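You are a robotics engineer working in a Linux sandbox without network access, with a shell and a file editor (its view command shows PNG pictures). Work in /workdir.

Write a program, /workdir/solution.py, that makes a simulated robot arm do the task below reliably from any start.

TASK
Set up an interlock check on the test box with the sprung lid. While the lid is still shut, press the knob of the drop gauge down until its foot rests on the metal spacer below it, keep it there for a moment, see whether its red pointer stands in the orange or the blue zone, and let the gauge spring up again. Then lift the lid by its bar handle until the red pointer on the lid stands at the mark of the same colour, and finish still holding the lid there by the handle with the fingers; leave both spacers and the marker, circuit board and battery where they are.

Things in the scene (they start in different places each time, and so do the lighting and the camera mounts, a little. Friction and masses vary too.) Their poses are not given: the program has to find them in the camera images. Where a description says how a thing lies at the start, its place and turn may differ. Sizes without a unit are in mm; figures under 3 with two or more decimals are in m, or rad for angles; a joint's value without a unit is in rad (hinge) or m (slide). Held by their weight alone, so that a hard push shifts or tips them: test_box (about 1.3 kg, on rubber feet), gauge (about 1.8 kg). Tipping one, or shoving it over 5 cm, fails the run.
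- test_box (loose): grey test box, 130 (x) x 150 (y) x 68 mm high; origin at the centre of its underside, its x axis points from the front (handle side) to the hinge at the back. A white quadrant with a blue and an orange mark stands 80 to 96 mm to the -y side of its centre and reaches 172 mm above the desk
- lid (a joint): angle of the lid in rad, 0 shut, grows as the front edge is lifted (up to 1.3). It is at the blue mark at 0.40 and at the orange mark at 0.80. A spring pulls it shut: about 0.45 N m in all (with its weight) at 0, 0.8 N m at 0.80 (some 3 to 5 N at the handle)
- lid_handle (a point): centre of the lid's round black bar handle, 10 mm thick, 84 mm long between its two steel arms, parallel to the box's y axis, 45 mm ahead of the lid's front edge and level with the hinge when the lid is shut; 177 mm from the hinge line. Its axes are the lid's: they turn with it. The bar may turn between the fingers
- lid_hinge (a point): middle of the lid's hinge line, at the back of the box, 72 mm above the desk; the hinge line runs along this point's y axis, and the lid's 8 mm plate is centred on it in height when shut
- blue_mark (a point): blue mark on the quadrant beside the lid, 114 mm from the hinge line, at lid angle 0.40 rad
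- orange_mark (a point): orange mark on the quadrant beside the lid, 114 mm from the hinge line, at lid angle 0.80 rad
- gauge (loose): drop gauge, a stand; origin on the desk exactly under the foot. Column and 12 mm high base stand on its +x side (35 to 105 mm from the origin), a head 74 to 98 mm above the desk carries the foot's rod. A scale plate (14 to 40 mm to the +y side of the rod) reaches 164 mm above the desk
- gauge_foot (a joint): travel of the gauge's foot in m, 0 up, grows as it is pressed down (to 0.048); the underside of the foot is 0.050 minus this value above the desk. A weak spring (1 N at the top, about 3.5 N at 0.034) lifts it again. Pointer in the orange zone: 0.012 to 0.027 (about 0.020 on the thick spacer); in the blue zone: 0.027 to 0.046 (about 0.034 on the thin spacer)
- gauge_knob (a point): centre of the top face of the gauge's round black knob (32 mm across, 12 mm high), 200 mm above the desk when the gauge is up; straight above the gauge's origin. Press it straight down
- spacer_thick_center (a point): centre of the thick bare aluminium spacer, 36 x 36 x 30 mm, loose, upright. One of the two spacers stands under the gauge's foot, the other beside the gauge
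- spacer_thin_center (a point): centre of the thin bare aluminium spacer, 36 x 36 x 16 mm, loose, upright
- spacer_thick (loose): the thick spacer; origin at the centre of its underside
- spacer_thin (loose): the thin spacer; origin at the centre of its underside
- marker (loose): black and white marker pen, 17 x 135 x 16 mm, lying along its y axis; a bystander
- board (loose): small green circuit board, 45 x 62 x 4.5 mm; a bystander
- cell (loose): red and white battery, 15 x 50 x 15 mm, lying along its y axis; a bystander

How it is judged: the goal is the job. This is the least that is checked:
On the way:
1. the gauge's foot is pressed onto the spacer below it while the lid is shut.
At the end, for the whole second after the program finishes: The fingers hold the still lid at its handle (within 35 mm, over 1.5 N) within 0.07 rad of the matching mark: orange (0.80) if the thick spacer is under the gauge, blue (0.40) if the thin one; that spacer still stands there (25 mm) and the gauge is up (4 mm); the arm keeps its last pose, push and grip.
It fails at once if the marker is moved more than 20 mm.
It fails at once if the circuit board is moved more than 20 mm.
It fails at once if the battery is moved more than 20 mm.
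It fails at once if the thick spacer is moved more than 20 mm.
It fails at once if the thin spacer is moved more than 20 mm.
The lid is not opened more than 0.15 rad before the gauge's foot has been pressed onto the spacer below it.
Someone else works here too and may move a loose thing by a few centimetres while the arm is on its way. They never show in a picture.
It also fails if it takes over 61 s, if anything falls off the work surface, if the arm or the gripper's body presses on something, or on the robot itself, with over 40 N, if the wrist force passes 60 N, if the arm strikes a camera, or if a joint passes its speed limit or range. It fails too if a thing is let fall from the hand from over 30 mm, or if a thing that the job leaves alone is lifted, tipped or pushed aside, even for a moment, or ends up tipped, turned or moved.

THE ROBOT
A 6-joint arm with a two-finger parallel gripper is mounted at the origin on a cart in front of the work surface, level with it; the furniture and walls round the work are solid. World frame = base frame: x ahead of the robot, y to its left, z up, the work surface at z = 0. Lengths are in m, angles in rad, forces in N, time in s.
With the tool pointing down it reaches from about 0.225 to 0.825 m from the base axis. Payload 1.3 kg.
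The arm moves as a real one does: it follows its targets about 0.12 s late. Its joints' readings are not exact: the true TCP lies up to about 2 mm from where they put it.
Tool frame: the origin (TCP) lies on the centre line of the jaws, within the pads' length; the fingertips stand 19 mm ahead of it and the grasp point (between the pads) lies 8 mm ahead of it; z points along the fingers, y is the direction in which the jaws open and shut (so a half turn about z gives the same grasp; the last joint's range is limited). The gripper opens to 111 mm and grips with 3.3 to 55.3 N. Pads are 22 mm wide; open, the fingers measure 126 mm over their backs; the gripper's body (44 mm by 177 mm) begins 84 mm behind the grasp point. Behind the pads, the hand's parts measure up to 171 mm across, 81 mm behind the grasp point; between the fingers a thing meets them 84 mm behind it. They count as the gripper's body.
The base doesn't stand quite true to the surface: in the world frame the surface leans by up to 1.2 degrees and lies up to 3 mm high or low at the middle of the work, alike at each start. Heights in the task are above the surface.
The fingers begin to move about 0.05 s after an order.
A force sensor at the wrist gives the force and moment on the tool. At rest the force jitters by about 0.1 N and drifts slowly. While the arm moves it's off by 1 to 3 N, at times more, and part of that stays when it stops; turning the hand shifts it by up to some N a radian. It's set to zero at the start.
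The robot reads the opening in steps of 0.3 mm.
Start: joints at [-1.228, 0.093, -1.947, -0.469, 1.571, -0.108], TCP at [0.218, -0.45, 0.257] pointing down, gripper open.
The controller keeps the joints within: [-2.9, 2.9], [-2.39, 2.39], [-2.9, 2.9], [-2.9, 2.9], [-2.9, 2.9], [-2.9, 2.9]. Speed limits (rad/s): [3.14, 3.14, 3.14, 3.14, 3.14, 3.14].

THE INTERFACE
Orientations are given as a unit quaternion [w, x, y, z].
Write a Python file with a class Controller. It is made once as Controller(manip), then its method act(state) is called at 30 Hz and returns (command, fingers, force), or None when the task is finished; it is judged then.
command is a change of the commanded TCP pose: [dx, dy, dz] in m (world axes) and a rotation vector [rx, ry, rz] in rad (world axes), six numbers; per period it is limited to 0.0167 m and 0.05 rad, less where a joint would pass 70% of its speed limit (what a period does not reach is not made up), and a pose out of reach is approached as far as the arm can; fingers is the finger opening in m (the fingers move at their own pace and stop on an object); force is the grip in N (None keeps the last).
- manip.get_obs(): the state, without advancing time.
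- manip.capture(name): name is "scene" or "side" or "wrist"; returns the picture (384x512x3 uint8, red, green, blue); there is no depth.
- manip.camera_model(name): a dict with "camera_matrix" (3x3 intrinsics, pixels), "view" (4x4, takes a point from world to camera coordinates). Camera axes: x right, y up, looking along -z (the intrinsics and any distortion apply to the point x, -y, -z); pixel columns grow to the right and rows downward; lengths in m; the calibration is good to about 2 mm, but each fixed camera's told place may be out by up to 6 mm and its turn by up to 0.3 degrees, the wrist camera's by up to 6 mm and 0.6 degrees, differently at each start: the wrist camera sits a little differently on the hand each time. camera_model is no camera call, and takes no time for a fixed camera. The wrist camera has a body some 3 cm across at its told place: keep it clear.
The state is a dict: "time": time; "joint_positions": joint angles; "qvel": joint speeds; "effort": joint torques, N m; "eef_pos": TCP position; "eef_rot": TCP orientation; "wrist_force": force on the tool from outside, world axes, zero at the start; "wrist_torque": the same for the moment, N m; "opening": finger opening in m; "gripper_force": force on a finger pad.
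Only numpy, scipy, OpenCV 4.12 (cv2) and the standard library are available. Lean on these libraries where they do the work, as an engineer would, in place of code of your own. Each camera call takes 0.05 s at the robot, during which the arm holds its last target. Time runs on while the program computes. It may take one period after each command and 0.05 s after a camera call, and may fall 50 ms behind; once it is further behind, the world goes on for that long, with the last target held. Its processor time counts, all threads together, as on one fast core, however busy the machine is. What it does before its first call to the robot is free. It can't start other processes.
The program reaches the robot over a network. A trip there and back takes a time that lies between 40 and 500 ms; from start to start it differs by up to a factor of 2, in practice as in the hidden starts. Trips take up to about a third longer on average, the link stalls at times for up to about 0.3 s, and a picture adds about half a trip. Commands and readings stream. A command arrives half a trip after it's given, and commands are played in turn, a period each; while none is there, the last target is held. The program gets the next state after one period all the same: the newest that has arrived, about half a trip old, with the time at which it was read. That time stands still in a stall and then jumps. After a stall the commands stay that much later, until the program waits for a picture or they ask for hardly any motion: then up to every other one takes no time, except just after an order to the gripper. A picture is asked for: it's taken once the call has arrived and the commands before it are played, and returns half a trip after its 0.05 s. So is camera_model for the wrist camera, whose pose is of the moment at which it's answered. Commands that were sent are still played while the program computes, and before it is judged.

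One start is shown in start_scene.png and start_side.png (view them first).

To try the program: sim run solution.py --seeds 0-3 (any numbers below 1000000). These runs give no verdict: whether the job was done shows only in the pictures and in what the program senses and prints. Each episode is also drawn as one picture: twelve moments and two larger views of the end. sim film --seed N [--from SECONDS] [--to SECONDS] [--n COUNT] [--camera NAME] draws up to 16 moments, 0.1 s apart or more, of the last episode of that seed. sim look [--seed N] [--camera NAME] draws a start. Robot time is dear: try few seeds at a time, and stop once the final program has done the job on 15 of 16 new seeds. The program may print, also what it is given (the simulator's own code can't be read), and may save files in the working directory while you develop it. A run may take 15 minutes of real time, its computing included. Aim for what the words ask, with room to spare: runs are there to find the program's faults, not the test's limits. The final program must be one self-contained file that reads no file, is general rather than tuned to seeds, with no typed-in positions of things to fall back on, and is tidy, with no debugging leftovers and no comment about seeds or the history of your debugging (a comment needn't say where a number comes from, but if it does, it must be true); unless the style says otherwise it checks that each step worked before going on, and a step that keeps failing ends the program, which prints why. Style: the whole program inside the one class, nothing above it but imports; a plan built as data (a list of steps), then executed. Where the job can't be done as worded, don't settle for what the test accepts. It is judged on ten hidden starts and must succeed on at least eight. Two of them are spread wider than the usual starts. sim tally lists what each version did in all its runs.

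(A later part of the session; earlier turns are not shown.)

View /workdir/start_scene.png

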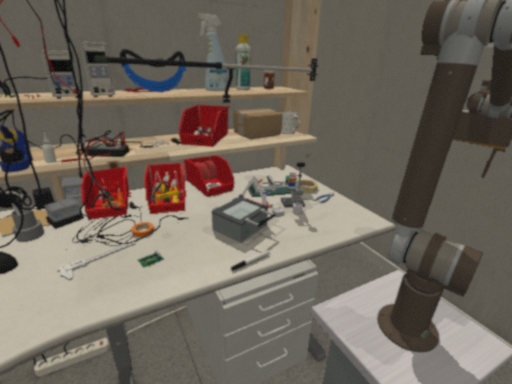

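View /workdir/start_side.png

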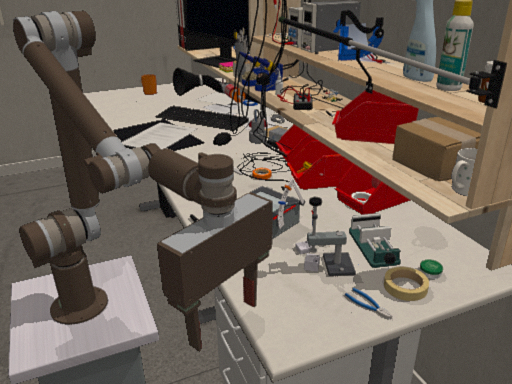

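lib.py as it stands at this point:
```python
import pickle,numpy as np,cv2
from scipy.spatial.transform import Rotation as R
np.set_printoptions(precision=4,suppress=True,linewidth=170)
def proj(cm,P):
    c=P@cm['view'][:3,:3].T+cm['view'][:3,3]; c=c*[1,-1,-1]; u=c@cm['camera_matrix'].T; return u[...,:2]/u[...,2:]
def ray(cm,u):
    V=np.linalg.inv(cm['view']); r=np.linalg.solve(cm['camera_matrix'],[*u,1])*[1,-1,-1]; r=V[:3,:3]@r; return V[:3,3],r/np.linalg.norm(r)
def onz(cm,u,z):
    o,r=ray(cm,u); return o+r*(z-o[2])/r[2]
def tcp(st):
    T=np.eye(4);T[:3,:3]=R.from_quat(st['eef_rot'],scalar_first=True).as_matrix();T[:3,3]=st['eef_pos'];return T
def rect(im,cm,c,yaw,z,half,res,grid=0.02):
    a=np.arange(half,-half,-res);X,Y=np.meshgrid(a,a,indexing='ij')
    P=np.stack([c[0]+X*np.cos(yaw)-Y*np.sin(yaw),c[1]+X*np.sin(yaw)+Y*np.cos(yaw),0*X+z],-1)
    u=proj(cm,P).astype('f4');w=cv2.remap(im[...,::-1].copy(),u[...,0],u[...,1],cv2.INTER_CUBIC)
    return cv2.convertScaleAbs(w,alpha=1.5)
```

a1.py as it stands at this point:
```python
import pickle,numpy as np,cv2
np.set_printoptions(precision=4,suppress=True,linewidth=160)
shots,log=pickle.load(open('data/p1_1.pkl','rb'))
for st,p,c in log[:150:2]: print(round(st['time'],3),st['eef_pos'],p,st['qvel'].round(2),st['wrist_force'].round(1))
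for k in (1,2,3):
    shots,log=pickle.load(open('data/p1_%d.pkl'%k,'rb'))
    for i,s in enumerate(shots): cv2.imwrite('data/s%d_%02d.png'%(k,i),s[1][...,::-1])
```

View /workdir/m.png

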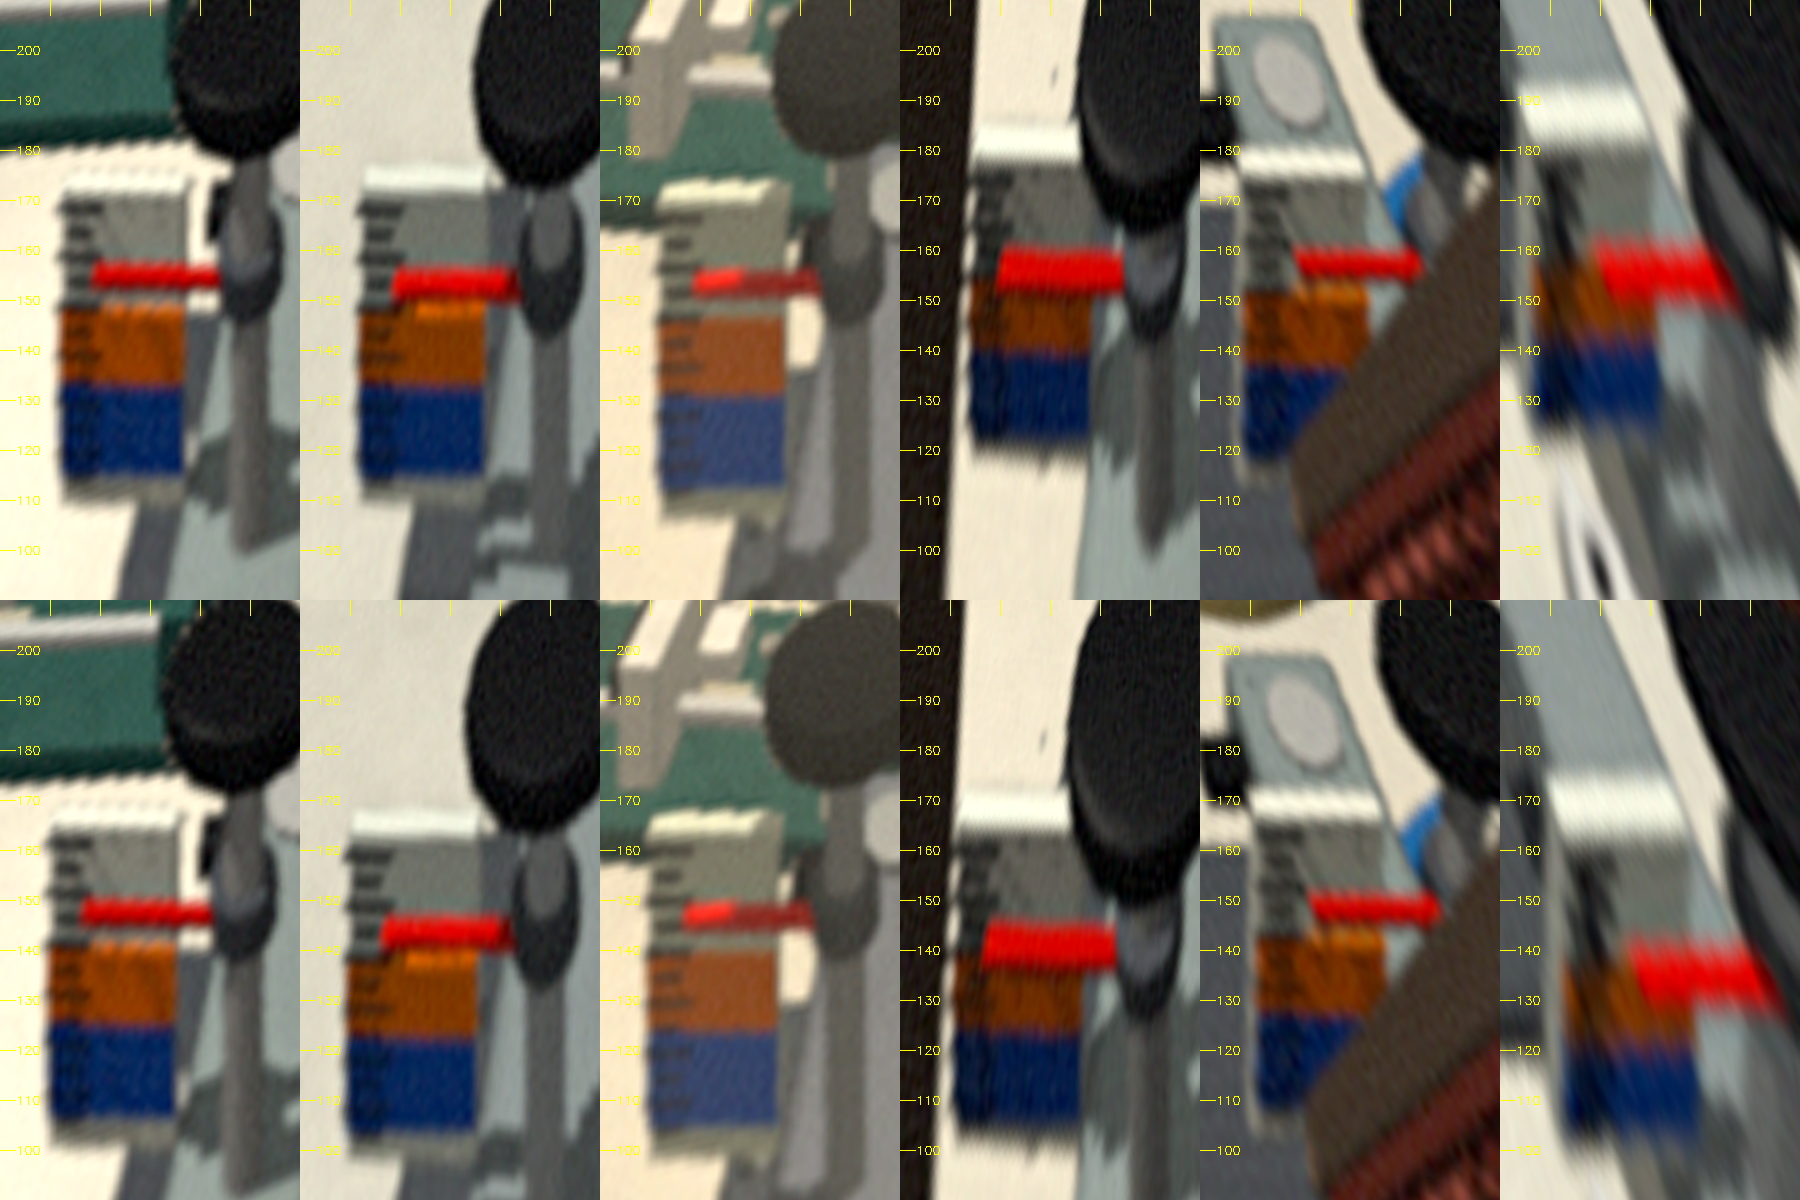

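```bash
cd /workdir; cat > solution.py <<'E'
import cv2
import numpy as np
from scipy.optimize import least_squares
from scipy.spatial.transform import Rotation


class Controller:
    """Interlock check: press the drop gauge, read its zone, hold the lid at the matching mark.

    Things are found by fitting edge models to wrist-camera pictures. Poses are 4x4 matrices.
    Every step is a generator that yields one command per period and raises StepFailed if its
    own check fails.
    """

    class StepFailed(Exception):
        """A step did not have the effect it should have had."""

    RATE = 30.0
    TRIES = 3
    DEADLINE = 59.0

    # Gripper; points are in the tool frame.
    WIDE, AROUND_BAR, SHUT = 0.111, 0.046, 0.0
    LIGHT_GRIP, FIRM_GRIP = 5.0, 30.0
    PRESS_POINT = np.array([0.0, -0.006, 0.019])    # lowest edge of the shut, tilted fingers
    GRIP_POINT = np.array([0.0, 0.0, 0.004])

    # Gauge; points are in its own frame.
    KNOB = np.array([0.0, 0.0, 0.200])
    ZONES = {"orange": (0.012, 0.027), "blue": (0.027, 0.046)}
    STOPS = {"orange": 0.020, "blue": 0.034}
    POINTER_UP = 0.155                              # height of the pointer at no travel
    SCALE_X = 0.004                                 # the scale stands this far behind the pointer
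    PRESS_TILT, PRESS_HOVER, PRESS_FORCE = 0.55, 0.030, 8.0

    # Box; points are in its own frame.
    HANDLE = np.array([-0.110, 0.0, 0.072])
    HINGE = np.array([0.067, 0.0, 0.072])
    MARKS = {"orange": 0.80, "blue": 0.40}
    GRIP_TILT, GRIP_HOVER = 0.45, 0.070

    # TCP places from which the bench is searched, in the order in which they are tried.
    VIEWPOINTS = {"gauge": [(0.46, -0.11, 0.40), (0.46, -0.20, 0.42), (0.46, 0.05, 0.42)],
                  "box": [(0.46, 0.20, 0.37), (0.46, 0.32, 0.40), (0.46, 0.05, 0.40)]}
    MIN_MATCH = {"fingers": 0.45, "gauge": 0.30, "box": 0.45}

    def __init__(self, manip):
        cv2.setNumThreads(1)
        self.manip = manip
        self.models = self.edge_models()
        self.state = None
        self.target = None          # commanded TCP pose
        self.opening, self.grip = self.WIDE, self.FIRM_GRIP
        self.intrinsics = self.mount = None
        self.poses = {}
        self.zone = None
        self.closed_handle = None
        # After a failure the plan runs "undo" and goes on from the step named by "retry".
        self.plan = [
            dict(name="calibrate camera", do=self.calibrate),
            dict(name="find gauge", do=lambda: self.survey("gauge")),
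            dict(name="aim at knob", do=self.aim_at_knob, undo=self.rise, retry="find gauge"),
            dict(name="press knob", do=self.press_knob, undo=self.leave_knob, retry="aim at knob"),
            dict(name="read pointer", do=self.read_zone, undo=self.leave_knob, retry="aim at knob"),
            dict(name="release knob", do=self.release_knob),
            dict(name="find box", do=lambda: self.survey("box")),
            dict(name="aim at handle", do=self.aim_at_handle, undo=self.rise, retry="find box"),
            dict(name="grip handle", do=self.grip_handle, undo=self.leave_handle, retry="aim at handle"),
            dict(name="lift lid", do=self.lift_lid, undo=self.shut_lid, retry="aim at handle"),
        ]
        self.runner = self.execute()

    # ------------------------------------------------------------------ execution

    def act(self, state):
        self.state = state
        if state["time"] > self.DEADLINE:
            print("stopped: out of time")
            return None
        command = next(self.runner, None)
        return None if command is None else (command, self.opening, self.grip)

    def execute(self):
        self.target = self.tcp()
        names = [step["name"] for step in self.plan]
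        failures = dict.fromkeys(names, 0)
        index = 0
        while index < len(self.plan):
            step = self.plan[index]
            try:
                yield from step["do"]()
                index += 1
            except self.StepFailed as reason:
                name = step["name"]
                failures[name] += 1
                print(f"{self.state['time']:.1f} s: '{name}' failed: {reason}")
                if "undo" in step:
                    yield from step["undo"]()
                if failures[name] == self.TRIES:
                    print(f"stopped: '{name}' failed {self.TRIES} times")
                    return
                index = names.index(step.get("retry", name))
        print(f"done: holding the lid at the {self.zone} mark")

    def require(self, condition, reason):
        if not condition:
            raise self.StepFailed(reason)

    # ------------------------------------------------------------------ steps

    def calibrate(self):
        """Correct the told camera mount by where the open fingers appear in the picture."""
        yield from self.move(self.hand_pose(self.VIEWPOINTS["gauge"][0], 0.0, 0.25))
        camera = self.manip.camera_model("wrist")
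        self.state = self.manip.get_obs()
        self.intrinsics = np.asarray(camera["camera_matrix"])
        self.mount = np.linalg.inv(np.asarray(camera["view"]) @ self.tcp())
        image, _ = yield from self.look()
        shot = image, self.projection(self.mount)
        fingers, match = self.search(shot, "fingers", np.eye(4), 0.012, 0.0, 0.002)
        self.require(match > self.MIN_MATCH["fingers"], f"fingers not seen (match {match:.2f})")
        fingers = self.refine(shot, "fingers", fingers, [0.004] * 3 + [0.001, 0.001, 0.005])
        self.mount = np.linalg.inv(fingers) @ self.mount

    def survey(self, thing):
        """Search the bench for a thing from high up."""
        self.opening = self.WIDE
        for place in self.VIEWPOINTS[thing]:
            yield from self.move(self.hand_pose(place, 0.0, 0.25))
            shot = yield from self.look()
            camera = self.tcp() @ self.mount
            ahead = camera[:3, 3] - camera[:3, 2] * (camera[2, 3] - 0.1) / camera[2, 2]
            pose, match = self.search(shot, thing, self.frame([*ahead[:2], 0.0]), 0.17, 1.04)
            print(f"{thing}: match {match:.2f} at {pose[:2, 3].round(3)}, yaw {self.yaw(pose):.2f}")
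            if match > self.MIN_MATCH[thing] + 0.08:
                self.poses[thing] = pose
                return
        raise self.StepFailed(f"the {thing} is not in sight")

    def aim_at_knob(self):
        self.opening, self.grip = self.SHUT, self.FIRM_GRIP
        yield from self.move(self.press_pose(-0.08), wait=False)
        shot = yield from self.aim("gauge", lambda: self.press_pose(-self.PRESS_HOVER))
        travel = self.read_travel(shot)
        self.require(abs(travel) < 0.007, f"pointer reads {travel * 1e3:.0f} mm before the press")

    def press_knob(self):
        """Push the knob down until the foot stops, then keep a light push on it."""
        rest = yield from self.mean_force()
        yield from self.move(self.press_pose(0.008), speed=0.06, guard=12.0, wait=False)
        clock = self.state["time"]
        while (self.force() - rest)[2] < self.PRESS_FORCE:
            self.require(self.knob_travel() < 0.044, "the foot met no spacer")
            self.require(np.linalg.norm(self.force() - rest) < 15.0, "pushed sideways")
            fresh, clock = self.state["time"] > clock, self.state["time"]
            yield self.shift([0.0, 0.0, -0.006 / self.RATE * fresh])
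        pushes = []
        for _ in range(30):
            pushes.append((self.force() - rest)[2])
            fresh, clock = self.state["time"] > clock, self.state["time"]
            speed = np.clip(0.0003 * (pushes[-1] - self.PRESS_FORCE - 1.0), -0.001, 0.005)
            yield self.shift([0.0, 0.0, speed / self.RATE * fresh])
        self.require(np.median(pushes[-10:]) > 5.5, "the foot does not rest on anything")

    def read_zone(self):
        """See which zone the pointer is in; the depth of the press has to agree."""
        shot = yield from self.look(free=False)
        seen, felt = self.read_travel(shot), self.knob_travel()
        self.zone = next((z for z, (lo, hi) in self.ZONES.items() if lo <= seen < hi), None)
        print(f"pointer at {seen * 1e3:.1f} mm ({self.zone}), arm at {felt * 1e3:.1f} mm")
        self.require(self.zone is not None, "the pointer is in neither zone")
        self.require(abs(felt - self.STOPS[self.zone]) < 0.008, "pointer and arm disagree")

    def release_knob(self):
        yield from self.leave_knob()
        shot = yield from self.look()
        self.locate(shot, "gauge")
        travel = self.read_travel(shot)
        self.require(abs(travel) < 0.007, f"the gauge stays {travel * 1e3:.0f} mm down")
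        yield from self.rise()

    def aim_at_handle(self):
        self.opening, self.grip = self.AROUND_BAR, self.LIGHT_GRIP
        yield from self.aim("box", lambda: self.grip_pose(self.GRIP_HOVER))

    def grip_handle(self):
        yield from self.move(self.grip_pose(0.0), speed=0.06, guard=10.0)
        shot = yield from self.look()
        moved = self.locate(shot, "box")
        self.require(moved < 0.008, f"the box has moved by {moved * 1e3:.0f} mm")
        yield from self.move(self.grip_pose(0.0), speed=0.03, guard=10.0)
        self.opening = self.SHUT
        yield from self.await_fingers()
        self.grip = self.FIRM_GRIP
        yield from self.await_fingers()
        self.require(self.holds_bar(), f"no bar in the fingers ({self.state['opening'] * 1e3:.1f} mm)")

    def lift_lid(self):
        """Turn the hand with the lid about the hinge, up to the mark."""
        mark = self.MARKS[self.zone]
        self.gripped, self.gripped_target = self.tcp(), self.target
        self.swung = 0.0
        rest = yield from self.mean_force()
        for angle in self.ramp(1.0 + 3.0 * mark) * mark:
            self.require(self.holds_bar(), "the bar slipped out")
            self.require(np.linalg.norm(self.force() - rest) < 25.0, "the lid is stuck")
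            yield self.swing(angle)
        yield from self.settle()
        shot = yield from self.look(free=False)
        angle = self.lid_angle()
        lid = self.lid_turn(angle) @ self.poses["box"]
        seen = self.refine(shot, "box", lid, [0.004] * 3 + [0.02] * 3)
        match = self.match(shot, "box", seen, np.zeros((1, 2)), 0.0015)[0]
        print(f"lid at {angle:.3f} rad, match {match:.2f}", (np.linalg.inv(lid) @ seen)[:3, 3].round(4),
              Rotation.from_matrix((np.linalg.inv(lid) @ seen)[:3, :3]).as_rotvec().round(3))
        self.require(self.holds_bar(), "the bar slipped out")
        self.require(abs(angle - mark) < 0.035, f"the lid is at {angle:.2f} rad")

    def rise(self):
        above = self.target.copy()
        above[2, 3] = max(above[2, 3], 0.32)
        yield from self.move(above, wait=False)

    def leave_knob(self):
        above = self.target.copy()
        above[2, 3] = self.press_pose(-self.PRESS_HOVER)[2, 3]
        yield from self.move(above, speed=0.07)

    def leave_handle(self):
        self.opening = self.AROUND_BAR
        yield from self.await_fingers()
        yield from self.move(self.target @ self.frame([0.0, 0.0, -self.GRIP_HOVER]), speed=0.1)

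    def shut_lid(self):
        if self.holds_bar():
            for angle in (1.0 - self.ramp(1.0 + 2.0 * self.swung)) * self.swung:
                yield self.swing(angle)
            yield from self.settle()
        yield from self.leave_handle()

    def aim(self, thing, hover):
        """Hover near a thing and look again until it is where it was last seen."""
        for _ in range(4):
            yield from self.move(hover(), guard=15.0)
            shot = yield from self.look()
            if self.locate(shot, thing) < 0.004:
                return shot
        raise self.StepFailed(f"the {thing} does not stay in place")

    # ------------------------------------------------------------------ geometry

    @staticmethod
    def frame(position, rotvec=(0.0, 0.0, 0.0)):
        pose = np.eye(4)
        pose[:3, :3] = Rotation.from_rotvec(rotvec).as_matrix()
        pose[:3, 3] = position
        return pose

    @staticmethod
    def carry(pose, points):
        return points @ pose[:3, :3].T + pose[:3, 3]

    @staticmethod
    def yaw(pose):
        return np.arctan2(pose[1, 0], pose[0, 0])

    @staticmethod
    def difference(start, end):
        """Shift and rotation vector, in world axes, from one pose to another."""
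        turn = Rotation.from_matrix(end[:3, :3] @ start[:3, :3].T).as_rotvec()
        return np.r_[end[:3, 3] - start[:3, 3], turn]

    def hand_pose(self, place, heading, tilt, point=np.zeros(3)):
        """Tool point at place; jaws open along heading, fingers tilted from down towards it."""
        turn = Rotation.from_euler("xzyz", [np.pi, np.pi / 2, -tilt, heading]) if False else (
            Rotation.from_euler("ZY", [heading, -tilt]) * Rotation.from_euler("ZX", [np.pi / 2, np.pi]))
        return self.frame(place - turn.apply(point), turn.as_rotvec())

    def press_pose(self, travel):
        gauge = self.poses["gauge"]
        place = self.carry(gauge, self.KNOB) - [0.0, 0.0, travel]
        return self.hand_pose(place, np.clip(self.yaw(gauge), -0.8, 0.55), self.PRESS_TILT, self.PRESS_POINT)

    def grip_pose(self, standoff):
        box = self.poses["box"]
        point = self.GRIP_POINT + [0.0, 0.0, standoff]
        return self.hand_pose(self.carry(box, self.HANDLE), self.yaw(box), self.GRIP_TILT, point)

    def lid_turn(self, angle):
        """World motion that opens the shut lid by angle."""
        box = self.poses["box"]
        hinge = self.carry(box, self.HINGE)
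        return self.frame(hinge, box[:3, 1] * angle) @ self.frame(-hinge)

    # ------------------------------------------------------------------ sensing

    def tcp(self):
        turn = Rotation.from_quat(self.state["eef_rot"], scalar_first=True)
        return self.frame(self.state["eef_pos"], turn.as_rotvec())

    def force(self):
        return np.asarray(self.state["wrist_force"])

    def mean_force(self):
        samples = []
        for _ in range(6):
            yield np.zeros(6)
            samples.append(self.force())
        return np.mean(samples, axis=0)

    def knob_travel(self):
        return self.carry(self.poses["gauge"], self.KNOB)[2] - self.carry(self.tcp(), self.PRESS_POINT)[2]

    def holds_bar(self):
        return 0.006 < self.state["opening"] < 0.014 and self.state["gripper_force"] > 5.0

    def lid_angle(self):
        """Angle about the hinge through which the hand has carried the bar."""
        box = self.poses["box"]
        motion = np.linalg.inv(box) @ self.tcp() @ np.linalg.inv(self.gripped) @ box
        arm = self.carry(motion, self.HANDLE) - self.HINGE
        return np.arctan2(arm[2], -arm[0])

    # ------------------------------------------------------------------ motion

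    def command(self, pose):
        change = self.difference(self.target, pose)
        self.target = pose
        return change

    def shift(self, offset):
        return self.command(self.frame(offset) @ self.target)

    def swing(self, angle):
        self.swung = angle
        return self.command(self.lid_turn(angle) @ self.gripped_target)

    def ramp(self, seconds):
        """Smooth progress from 0 to 1, one value per period."""
        u = np.linspace(0.0, 1.0, int(np.ceil(seconds * self.RATE)) + 1)[1:]
        return u * u * (3.0 - 2.0 * u)

    def move(self, goal, speed=0.25, guard=np.inf, wait=True):
        """Straight move at a mean speed; it fails if the wrist force changes by guard."""
        start, rest = self.target, self.force()
        change = self.difference(start, goal)
        distance, angle = np.linalg.norm(change[:3]), np.linalg.norm(change[3:])
        if distance < 0.0003 and angle < 0.003:
            return
        for u in self.ramp(max(distance / speed, angle / 0.9, 2.0 * np.sqrt(distance), 0.2)):
            self.require(np.linalg.norm(self.force() - rest) < guard, "bumped into something")
            pose = self.frame(np.zeros(3), u * change[3:]) @ start
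            pose[:3, 3] = start[:3, 3] + u * change[:3]
            yield self.command(pose)
        if wait:
            yield from self.settle()
            self.require(np.linalg.norm(self.force() - rest) < guard, "bumped into something")

    def wait_until(self, condition, at_least, at_most):
        """Hold still until condition has been true for several fresh readings in a row."""
        start = clock = self.state["time"]
        count = 0
        while clock - start < at_most and (count < 4 or clock - start < at_least):
            yield np.zeros(6)
            if self.state["time"] > clock:
                clock = self.state["time"]
                count = count + 1 if condition() else 0

    def settle(self):
        yield from self.wait_until(lambda: np.abs(self.state["qvel"]).max() < 0.03, 0.4, 1.6)

    def await_fingers(self):
        def arrived():
            if self.opening == self.SHUT:
                return self.state["gripper_force"] > 0.6 * self.grip or self.state["opening"] < 0.003
            return abs(self.state["opening"] - self.opening) < 0.002
        yield from self.wait_until(arrived, 0.2, 2.0)

    # ------------------------------------------------------------------ vision

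    @staticmethod
    def edge_models():
        """Rows of an edge point and the direction towards the lighter side of the edge."""
        def line(a, b, light, count):
            return np.c_[np.linspace(a, b, count) * 1e-3, np.tile(light, (count, 1))]

        def rectangle(x0, x1, y0, y1, z, out):
            return [line((x, y0 + 5, z), (x, y1 - 5, z), (s, 0, 0), 6) for x, s in ((x0, -out), (x1, out))] + \
                   [line((x0 + 5, y, z), (x1 - 5, y, z), (0, s, 0), 6) for y, s in ((y0, -out), (y1, out))]

        def circle(centre, radius, out, count):
            a = np.arange(count) * 2 * np.pi / count
            radial = np.c_[np.cos(a), np.sin(a), np.zeros(count)]
            return np.c_[(radial * radius + centre) * 1e-3, radial * out]

        lid, window = rectangle(-65, 65, -75, 75, 76, 1), rectangle(-45, 36, -56, 56, 76, -1)
        bar = [line((-110 + 5 * s, -35, 72), (-110 + 5 * s, 35, 72), (s, 0, 0), 10) for s in (-1, 1)]
        knob = [circle((0, 0, z), 16, 1, 16) for z in (189, 199)]
        base = rectangle(35, 105, -45, 45, 12, 1)
        studs = [circle((68, 0, 99), 9, -1, 8)] + [circle((70, y, 13), 5, -1, 4) for y in (-36, 36)]
        fingers = [edge for s in (-1, 1) for edge in (
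            line((-8, 55.5 * s, 19), (8, 55.5 * s, 19), (0, -s, 0), 8),
            line((11, 59 * s, 19), (11, 60.5 * s, 19), (1, 0, 0), 3),
            line((-10, 55.5 * s, 15), (-10, 55.5 * s, -10), (-0.7, -0.7 * s, 0), 5),
            line((11, 61.5 * s, 16), (11, 62.5 * s, -10), (0.7, 0.7 * s, 0), 5))]
        return {"box": np.vstack(lid + window + bar), "gauge": np.vstack(knob + base + studs),
                "fingers": np.vstack(fingers)}

    def projection(self, camera):
        return self.intrinsics @ np.diag([1.0, -1.0, -1.0]) @ np.linalg.inv(camera)[:3]

    def project(self, projection, points):
        pixels = self.carry(projection, points)
        return pixels[..., :2] / pixels[..., 2:]

    @staticmethod
    def sample(image, pixels):
        pixels = pixels.astype(np.float32)
        return cv2.remap(image, pixels[..., 0], pixels[..., 1], cv2.INTER_LINEAR,
                         borderMode=cv2.BORDER_REPLICATE)

    @staticmethod
    def brightness(image):
        return cv2.GaussianBlur(image.astype(np.float32).mean(axis=2), (0, 0), 0.7)

    def look(self, free=True):
        """Wrist picture with its projection. A free arm at rest also shows its true target."""
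        image = self.manip.capture("wrist")
        yield np.zeros(6)
        error = self.difference(self.target, self.tcp())
        if free and (np.linalg.norm(error[:3]) > 0.0015 or np.linalg.norm(error[3:]) > 0.01):
            self.target = self.tcp()
        return image, self.projection(self.tcp() @ self.mount)

    def match(self, shot, thing, pose, shifts, gap, light=None):
        """Mean contrast (-1 to 1) across a model's edges, for each x-y shift of its pose."""
        image, projection = shot
        light = np.log(self.brightness(image) + 10.0) if light is None else light
        points, normals = np.hsplit(self.models[thing], 2)
        sides = self.carry(pose, np.vstack([points + gap * normals, points - gap * normals]))
        a = self.carry(projection, sides).astype(np.float32)
        b = (shifts @ projection[:, :2].T).astype(np.float32)
        u, v, w = (b[:, [i]] + a[:, i] for i in range(3))
        values = cv2.remap(light, u / w, v / w, cv2.INTER_LINEAR, borderMode=cv2.BORDER_REPLICATE)
        lighter, darker = np.hsplit(values, 2)
        return np.clip((lighter - darker) / 0.4, -1.0, 1.0).mean(axis=1)

    def search(self, shot, thing, pose, reach, turn, step=0.004):
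        """Best place within reach and turn of pose, on finer and finer grids, and its match."""
        light = np.log(self.brightness(shot[0]) + 10.0)
        turn_step = 0.08
        while step > 0.0004:
            count, turns = round(reach / step), round(turn / turn_step)
            shifts = np.mgrid[-count:count + 1, -count:count + 1].reshape(2, -1).T * step
            turned = [pose @ self.frame(np.zeros(3), (0.0, 0.0, i * turn_step)) for i in range(-turns, turns + 1)]
            scores = np.array([self.match(shot, thing, p, shifts, max(0.8 * step, 0.0012), light) for p in turned])
            i, j = np.unravel_index(scores.argmax(), scores.shape)
            pose = self.frame([*shifts[j], 0.0]) @ turned[i]
            reach, turn = 1.5 * step, min(turn, 1.5 * turn_step)
            step, turn_step = step / 2, turn_step / 2
        return pose, scores.max()

    def refine(self, shot, thing, pose, spread):
        """Least-squares fit of a nearly right pose to the edges; spread is the prior's width."""
        image, projection = shot
        light = self.brightness(image)
        points, normals = np.hsplit(self.models[thing], 2)

        def pixels(change, at=points):
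            return self.project(projection, self.carry(pose @ self.frame(change[:3], change[3:]), at))

        change = np.zeros(6)
        for reach in (5.0, 3.0, 2.0):
            here = pixels(change)
            across = pixels(change, points + 1e-3 * normals) - here
            across /= np.linalg.norm(across, axis=1, keepdims=True)
            offsets = np.arange(-reach - 0.75, reach + 0.76, 0.125)
            profile = self.sample(light, here[:, None] + offsets[:, None] * across[:, None])
            rise = cv2.GaussianBlur(profile[:, 12:] - profile[:, :-12], (9, 1), 0)
            best = rise.argmax(axis=1)
            found = (rise.max(axis=1) > 10.0) & (best > 0) & (best < rise.shape[1] - 1)
            edges = here + offsets[best + 6, None] * across

            def residuals(c):
                miss = ((pixels(c) - edges) * across).sum(axis=1)[found]
                return np.r_[np.arcsinh(miss), c / spread]

            change = least_squares(residuals, change, x_scale=spread, max_nfev=8).x
        return pose @ self.frame(change[:3], change[3:])

    def locate(self, shot, thing):
        """Update a thing's pose from close by; return how far its knob or handle has moved."""
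        old = self.poses[thing]
        level = self.frame([*old[:2, 3], 0.0], (0.0, 0.0, self.yaw(old)))
        pose, match = self.search(shot, thing, level, 0.064, 0.32)
        self.require(match > self.MIN_MATCH[thing], f"lost sight of the {thing} (match {match:.2f})")
        self.poses[thing] = self.refine(shot, thing, pose, [0.01, 0.01, 0.004, 0.008, 0.008, 0.05])
        point = self.KNOB if thing == "gauge" else self.HANDLE
        print(f"{self.state['time']:.1f} {thing}: match {match:.2f}", self.carry(self.poses[thing], point).round(4),
              Rotation.from_matrix(self.poses[thing][:3, :3]).as_rotvec().round(3))
        return np.linalg.norm(self.carry(self.poses[thing], point) - self.carry(old, point))

    def read_travel(self, shot):
        """Travel shown by the gauge's red pointer against the orange and blue zones."""
        image, projection = shot
        gauge = self.poses["gauge"]
        travel = np.arange(-0.020, 0.066, 0.0005)
        y, z = np.meshgrid(np.linspace(0.020, 0.030, 11), self.POINTER_UP - travel)
        scale = self.carry(gauge, np.dstack([np.full_like(y, self.SCALE_X), y, z]))
        strip = self.sample(image, self.project(projection, scale)).astype(np.float32) / 255.0
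        hue, saturation, _ = cv2.split(cv2.cvtColor(strip, cv2.COLOR_RGB2HSV))
        red = (((hue < 10) | (hue > 340)) & (saturation > 0.45)).mean(axis=1)
        colours = {"orange": ((hue > 12) & (hue < 40) & (saturation > 0.45)).mean(axis=1),
                   "blue": ((hue > 200) & (hue < 260) & (saturation > 0.3)).mean(axis=1)}

        slides = np.arange(-0.014, 0.0141, 0.0005)
        along = travel - slides[:, None]
        cover = np.array([(np.where((along >= lo) & (along < hi), 1.0, -0.5) * colours[zone]).sum(axis=1) * 0.0005 / (hi - lo)
                          for zone, (lo, hi) in self.ZONES.items()])
        fit = cover.sum(axis=0)
        best = int(np.median(np.flatnonzero(fit > fit.max() - 0.01)))
        self.require(cover[:, best].min() > 0.25, "the gauge's zones are not in sight")
        red[(along[best] < -0.005) | (along[best] > 0.049)] = 0.0
        self.require(red.sum() > 2.0, "the gauge's pointer is not in sight")
        seen = np.median(along[best][red > 0.5 * red.max()])

        # Seen from above, the pointer lies over a lower part of the scale than it stands at.
        eye = self.carry(np.linalg.inv(gauge), -np.linalg.solve(projection[:, :3], projection[:, 3]))
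        result = seen - self.SCALE_X * (eye[2] - self.POINTER_UP + seen) / (self.SCALE_X - eye[0])
        print("  read", cover[:, best].round(2), slides[best].round(4), red.sum().round(1), round(result, 4))
        return result
E
cat > t1.py <<'E'
from lib import *
from solution import Controller
import time
D={k:[s for s in pickle.load(open('data/p1_%d.pkl'%k,'rb'))[0] if s[0]=='wrist'] for k in (1,2,3)}
for k in D:
    c=Controller(None);c.state={'time':0}
    c.intrinsics=D[k][0][2]['camera_matrix'];m0=np.linalg.inv(D[k][0][2]['view']@tcp(D[k][0][3]))
    for i in (0,1,2,5,6):
        shot=D[k][i][1],c.projection(m0);f,m=c.search(shot,'fingers',np.eye(4),.012,0,.002);f=c.refine(shot,'fingers',f,[0.004] * 3 + [0.001, 0.001, 0.005]);print(k,round(m,2),c.difference(np.eye(4),f))
    c.mount=np.linalg.inv(f)@m0
    S=[(s[1],c.projection(tcp(s[3])@c.mount)) for s in D[k]]
    for th,ii in (('box',(0,1,2,3)),('gauge',(0,4,5,6,7,8))):
        t=time.time();c.poses[th],m=c.search(S[0],th,c.frame([.55,.15 if th=='box' else -.1,0]),.17,1.04);print(th,m,time.time()-t)
        for i in ii:
            t=time.time()
            try:
                c.locate(S[i],th)
                if th=='gauge' and i in(5,):c.read_travel(S[i])
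            except c.StepFailed as e: print(e)
        print(time.time()-t)
E
python3 t1.py
```

```text
1 0.99 [-0.0037  0.0012 -0.0013 -0.0001 -0.0001  0.0052]
1 1.0 [-0.0037  0.0012 -0.0014 -0.0001 -0.      0.0052]
1 1.0 [-0.0038  0.0012 -0.0014 -0.0001 -0.      0.0052]
1 1.0 [-0.0037  0.0012 -0.0014 -0.0001 -0.      0.0052]
1 1.0 [-0.0037  0.0011 -0.0013 -0.0001 -0.0001  0.005 ]
box 0.800258 1.4463069438934326
0.0 box: match 0.80 [0.4944 0.2664 0.0723] [-0.    -0.001 -0.35 ]
0.0 box: match 0.80 [0.4922 0.2666 0.07  ] [-0.003 -0.    -0.351]
0.0 box: match 0.80 [0.4931 0.2697 0.0708] [-0.002 -0.003 -0.352]
0.0 box: match 0.81 [0.4902 0.2701 0.0691] [-0.005 -0.007 -0.35 ]
0.10914063453674316
gauge 0.59259504 1.3428666591644287
0.0 gauge: match 0.59 [ 0.5391 -0.1623  0.201 ] [ 0.001 -0.007 -0.363]
0.0 gauge: match 0.43 [ 0.5432 -0.1675  0.1996] [ 0.007 -0.008 -0.325]
0.0 gauge: match 0.44 [ 0.5419 -0.163   0.2011] [-0.011 -0.002 -0.321]
  read [0.97 0.89] 0.0055 14.5 0.0011
0.0 gauge: match 0.59 [ 0.5418 -0.165   0.1971] [-0.006 -0.017 -0.342]
0.0 gauge: match 0.62 [ 0.5409 -0.1628  0.1966] [-0.007 -0.013 -0.341]
0.0 gauge: match 0.48 [ 0.5417 -0.1637  0.2014] [-0.004  0.003 -0.331]
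0.08401298522949219
2 0.66 [-0.0026  0.0018 -0.0042  0.0002 -0.     -0.0058]
2 0.84 [-0.0027  0.0018 -0.0044  0.0002 -0.0001 -0.0048]
2 0.84 [-0.0027  0.0018 -0.0041  0.0002  0.     -0.0044]
2 0.87 [-0.0027  0.0018 -0.0043  0.0002 -0.0001 -0.0051]
2 0.85 [-0.0027  0.0018 -0.0044  0.0002 -0.0001 -0.0049]
box 0.75777525 1.0313255786895752
0.0 box: match 0.76 [0.463  0.1902 0.0727] [-0.001 -0.001 -0.018]
0.0 box: match 0.82 [0.4608 0.1878 0.0695] [-0.001 -0.    -0.021]
0.0 box: match 0.82 [0.46   0.1878 0.0693] [ 0.001  0.    -0.022]
0.0 box: match 0.69 [0.4585 0.1874 0.0666] [ 0.    -0.001 -0.016]
0.09552121162414551
gauge 0.8015106 1.0496711730957031
0.0 gauge: match 0.80 [ 0.4772 -0.0941  0.1961] [ 0.002 -0.011  0.047]
0.0 gauge: match 0.47 [ 0.4746 -0.0938  0.2019] [-0.004 -0.005 -0.009]
0.0 gauge: match 0.42 [ 0.4834 -0.095   0.1928] [-0.002 -0.001  0.056]
  read [0.92 0.87] 0.008 14.9 -0.0001
0.0 gauge: match 0.76 [ 0.4793 -0.0965  0.1984] [-0.006 -0.012  0.048]
0.0 gauge: match 0.46 [ 0.4803 -0.0993  0.2031] [-0.006 -0.01   0.053]
0.0 gauge: match 0.58 [ 0.4795 -0.0985  0.1956] [-0.01  -0.017  0.025]
0.07687568664550781
3 0.98 [-0.0018 -0.0039 -0.0033  0.0001 -0.0001 -0.0033]
3 0.97 [-0.0018 -0.0039 -0.0033  0.0001 -0.0001 -0.0033]
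3 0.9 [-0.0018 -0.0039 -0.0034  0.0001 -0.     -0.0032]
3 0.97 [-0.0018 -0.0039 -0.0033  0.0001 -0.0001 -0.0035]
3 0.97 [-0.0018 -0.0039 -0.0034  0.0001 -0.0001 -0.0035]
box 0.7762914 0.9855084419250488
0.0 box: match 0.78 [0.4971 0.1305 0.0727] [-0.002 -0.001  0.266]
0.0 box: match 0.73 [0.4945 0.1304 0.0696] [ 0.    -0.001  0.262]
0.0 box: match 0.65 [0.4952 0.1299 0.0708] [ 0.003 -0.     0.266]
0.0 box: match 0.61 [0.4933 0.1296 0.0685] [ 0.003 -0.001  0.275]
0.06864118576049805
gauge 0.5426817 1.0524382591247559
0.0 gauge: match 0.54 [ 0.5621 -0.1383  0.2013] [ 0.001 -0.007 -0.207]
0.0 gauge: match 0.44 [ 0.568  -0.1463  0.1966] [ 0.012 -0.006 -0.199]
0.0 gauge: match 0.40 [ 0.5679 -0.1421  0.198 ] [ 0.    -0.003 -0.174]
  read [0.96 0.87] 0.006 10.2 0.0003
0.0 gauge: match 0.52 [ 0.5654 -0.1423  0.1991] [-0.002 -0.009 -0.201]
0.0 gauge: match 0.52 [ 0.5632 -0.1415  0.2025] [-0.001 -0.014 -0.193]
lost sight of the gauge (match 0.28)
0.03403878211975098
```

```bash
cd /workdir; sed -i 's/slides = np.arange(-0.014, 0.0141, 0.0005)/slides = np.arange(-0.018, 0.018, 0.0005)/; s/travel = np.arange(-0.020, 0.066, 0.0005)/travel = np.arange(-0.024, 0.068, 0.0005)/' solution.py
cat > wrap.py <<'E'

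_Base = Controller
class Controller(_Base):
    def __init__(s, m):
        super().__init__(m); s._log=[]; s._shots=[]
    def look(s, free=True):
        shot = yield from super().look(free)
        s._shots.append((shot, s.state, dict(s.poses), s.mount)); return shot
    def act(s, st):
        import pickle, os, uuid
        out = super().act(st)
        s._log.append((st, s.target, s.opening, s.grip))
        if out is None:
            ims={c:(s.manip.capture(c), s.manip.camera_model(c)) for c in ('side','scene')}
            name='/workdir/data/r_%s.pkl'%uuid.uuid4().hex[:6]; print('log', name)
            pickle.dump(dict(log=s._log, shots=s._shots, poses=s.poses, end=ims, zone=s.zone, K=s.intrinsics), open(name,'wb'))
        return out
E
cat solution.py wrap.py > dev.py; sim run dev.py --seeds 0-1
```

```text
seed 0: ran (29.71 s, 0.48 s of it while the program computed)
  peaks (forces smoothed over 0.04 s; joint_speed as a share of its limit): {'wrist_N': 11.24, 'joint_speed': 0.6}
  printed:
    gauge: match 0.83 at [ 0.478 -0.098], yaw 0.03
    6.7 gauge: match 0.49 [ 0.4778 -0.0973  0.1952] [-0.004 -0.009  0.027]
    7.6 gauge: match 0.50 [ 0.4794 -0.0987  0.1948] [ 0.001 -0.003  0.035]
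      read [0.58 0.88] 0.0125 19.5 0.0003
      read [0.92 0.69] 0.008 7.5 0.0335
    pointer at 33.5 mm (blue), arm at 27.1 mm
    15.2 gauge: match 0.52 [ 0.4806 -0.0986  0.1959] [-0.001 -0.006  0.053]
      read [0.59 0.88] 0.0115 18.2 0.0003
    box: match 0.82 at [0.568 0.186], yaw -0.02
    20.4 box: match 0.58 [0.4596 0.1871 0.0671] [ 0.001 -0.003 -0.016]
    21.3 box: match 0.60 [0.4603 0.1864 0.0674] [ 0.003 -0.004 -0.017]
    23.2 box: match 0.52 [0.4597 0.1867 0.0697] [-0.004  0.004 -0.017]
    lid at 0.397 rad, match 0.60 [ 0.0007  0.0013 -0.0018] [ 0.018 -0.002 -0.002]
    done: holding the lid at the blue mark
    log /workdir/data/r_3f8016.pkl
seed 1: ran (26.89 s, 0.75 s of it while the program computed)
  peaks (forces smoothed over 0.04 s; joint_speed as a share of its limit): {'wrist_N': 11.28, 'joint_speed': 0.61}
  printed:
    gauge: match 0.55 at [ 0.565 -0.143], yaw -0.21
    6.9 gauge: match 0.49 [ 0.5651 -0.1407  0.1985] [-0.    -0.013 -0.21 ]
      read [0.36 0.85] 0.0115 21.5 0.0023
      read [0.88 0.45] 0.008 15.2 0.0211
    pointer at 21.1 mm (orange), arm at 15.3 mm
    12.2 gauge: match 0.42 [ 0.5668 -0.1421  0.2003] [ 0.006 -0.    -0.226]
      read [0.43 0.82] 0.012 20.4 0.0028
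    box: match 0.65 at [0.601 0.16 ], yaw 0.27
    17.6 box: match 0.63 [0.4953 0.1294 0.0689] [ 0.005 -0.003  0.268]
    19.4 box: match 0.52 [0.4952 0.1291 0.0703] [0.002 0.001 0.27 ]
    lid at 0.797 rad, match 0.65 [ 0.0001  0.     -0.0022] [ 0.003  0.006 -0.006]
    done: holding the lid at the orange mark
    log /workdir/data/r_8e157a.pkl
seed 0 drawn, picture: /workdir/pics/film_6_0.png
seed 1 drawn, picture: /workdir/pics/film_6_1.png
2 run
```

View /workdir/pics/film_6_1.png

```bash
cd /workdir; cat > show.py <<'E'
import sys
from lib import *
from solution import Controller
c=Controller(None);ims=[]
for f in sys.argv[1:]:
    d=pickle.load(open(f,'rb'))
    for i,((im,P),st,_,mt) in enumerate(d['shots'][1:],1):
        w=cv2.convertScaleAbs(im[...,::-1],alpha=1.3)
        poses=d['shots'][i+1][2] if i+1<len(d['shots']) else {}
        for th,T in poses.items():
            for u in c.project(P,c.carry(T,c.models[th][:,:3])): 
                if abs(u).max()<1000: cv2.circle(w,tuple(u.round().astype(int)),1,(0,255,0),-1)
        cv2.putText(w,'%.1f'%st['time'],(5,15),0,.5,(0,255,255));ims.append(w)
    e=d['end']['side'];u=proj(e[1],c.carry(d['poses']['box'],np.array([0,-.08,.12])))
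    ims.append(cv2.resize(cv2.getRectSubPix(e[0][...,::-1].copy(),(128,96),tuple(u)),(512,384),interpolation=cv2.INTER_CUBIC))
while len(ims)%4: ims.append(ims[0]*0)
cv2.imwrite('m.png',np.vstack([np.hstack(ims[i:i+4]) for i in range(0,len(ims),4)]))
E
python3 show.py data/r_3f8016.pkl data/r_8e157a.pkl; python3 -c "import matplotlib" 
```

View /workdir/m.png

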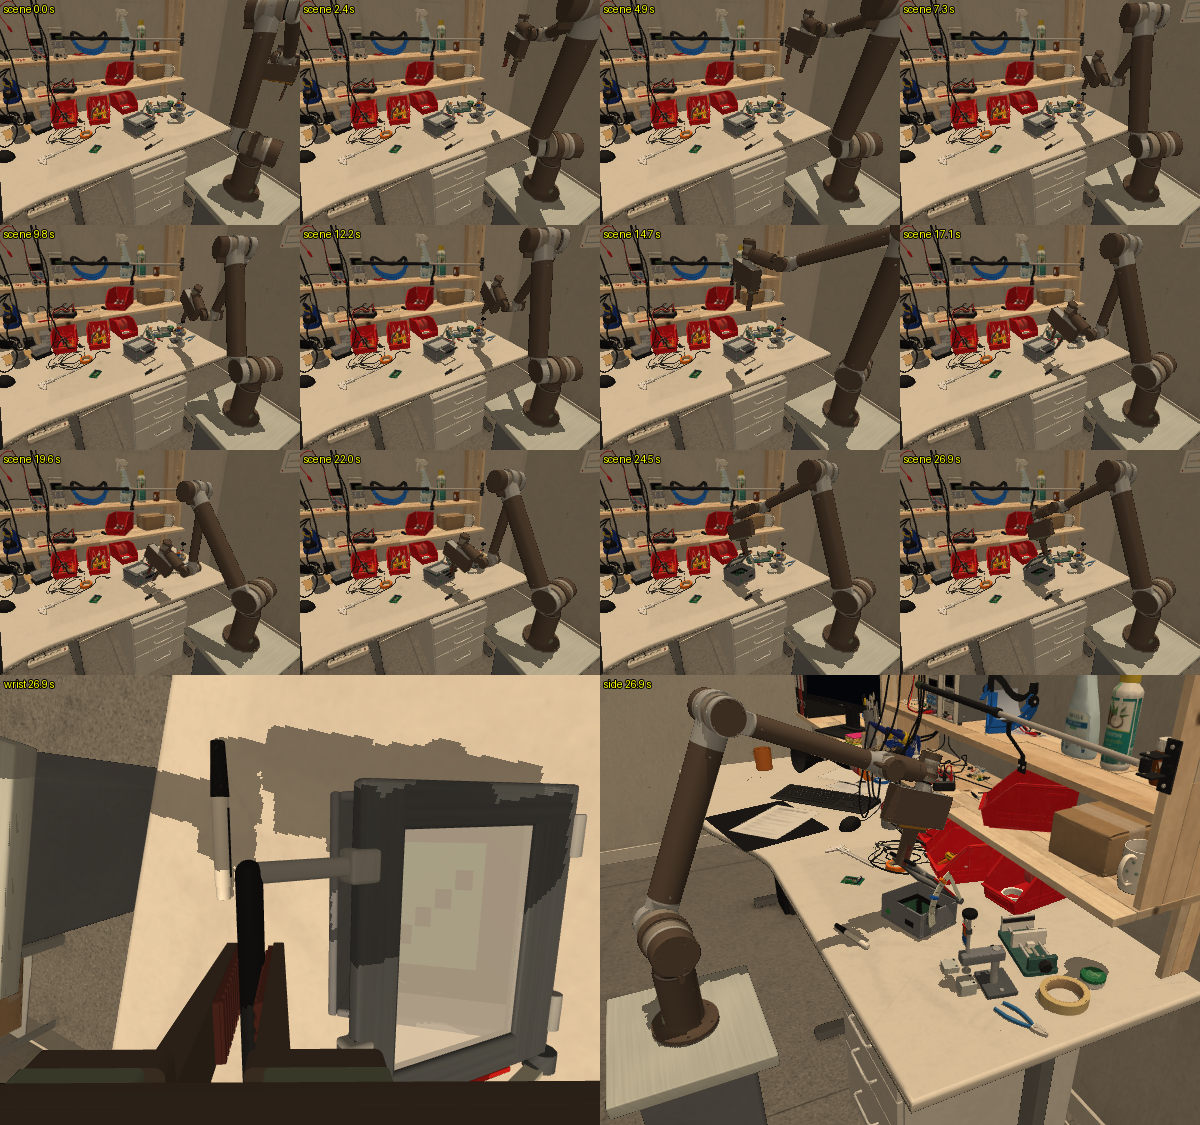

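```text
Traceback (most recent call last):
  File "<string>", line 1, in <module>
    import matplotlib
ModuleNotFoundError: No module named 'matplotlib'
```

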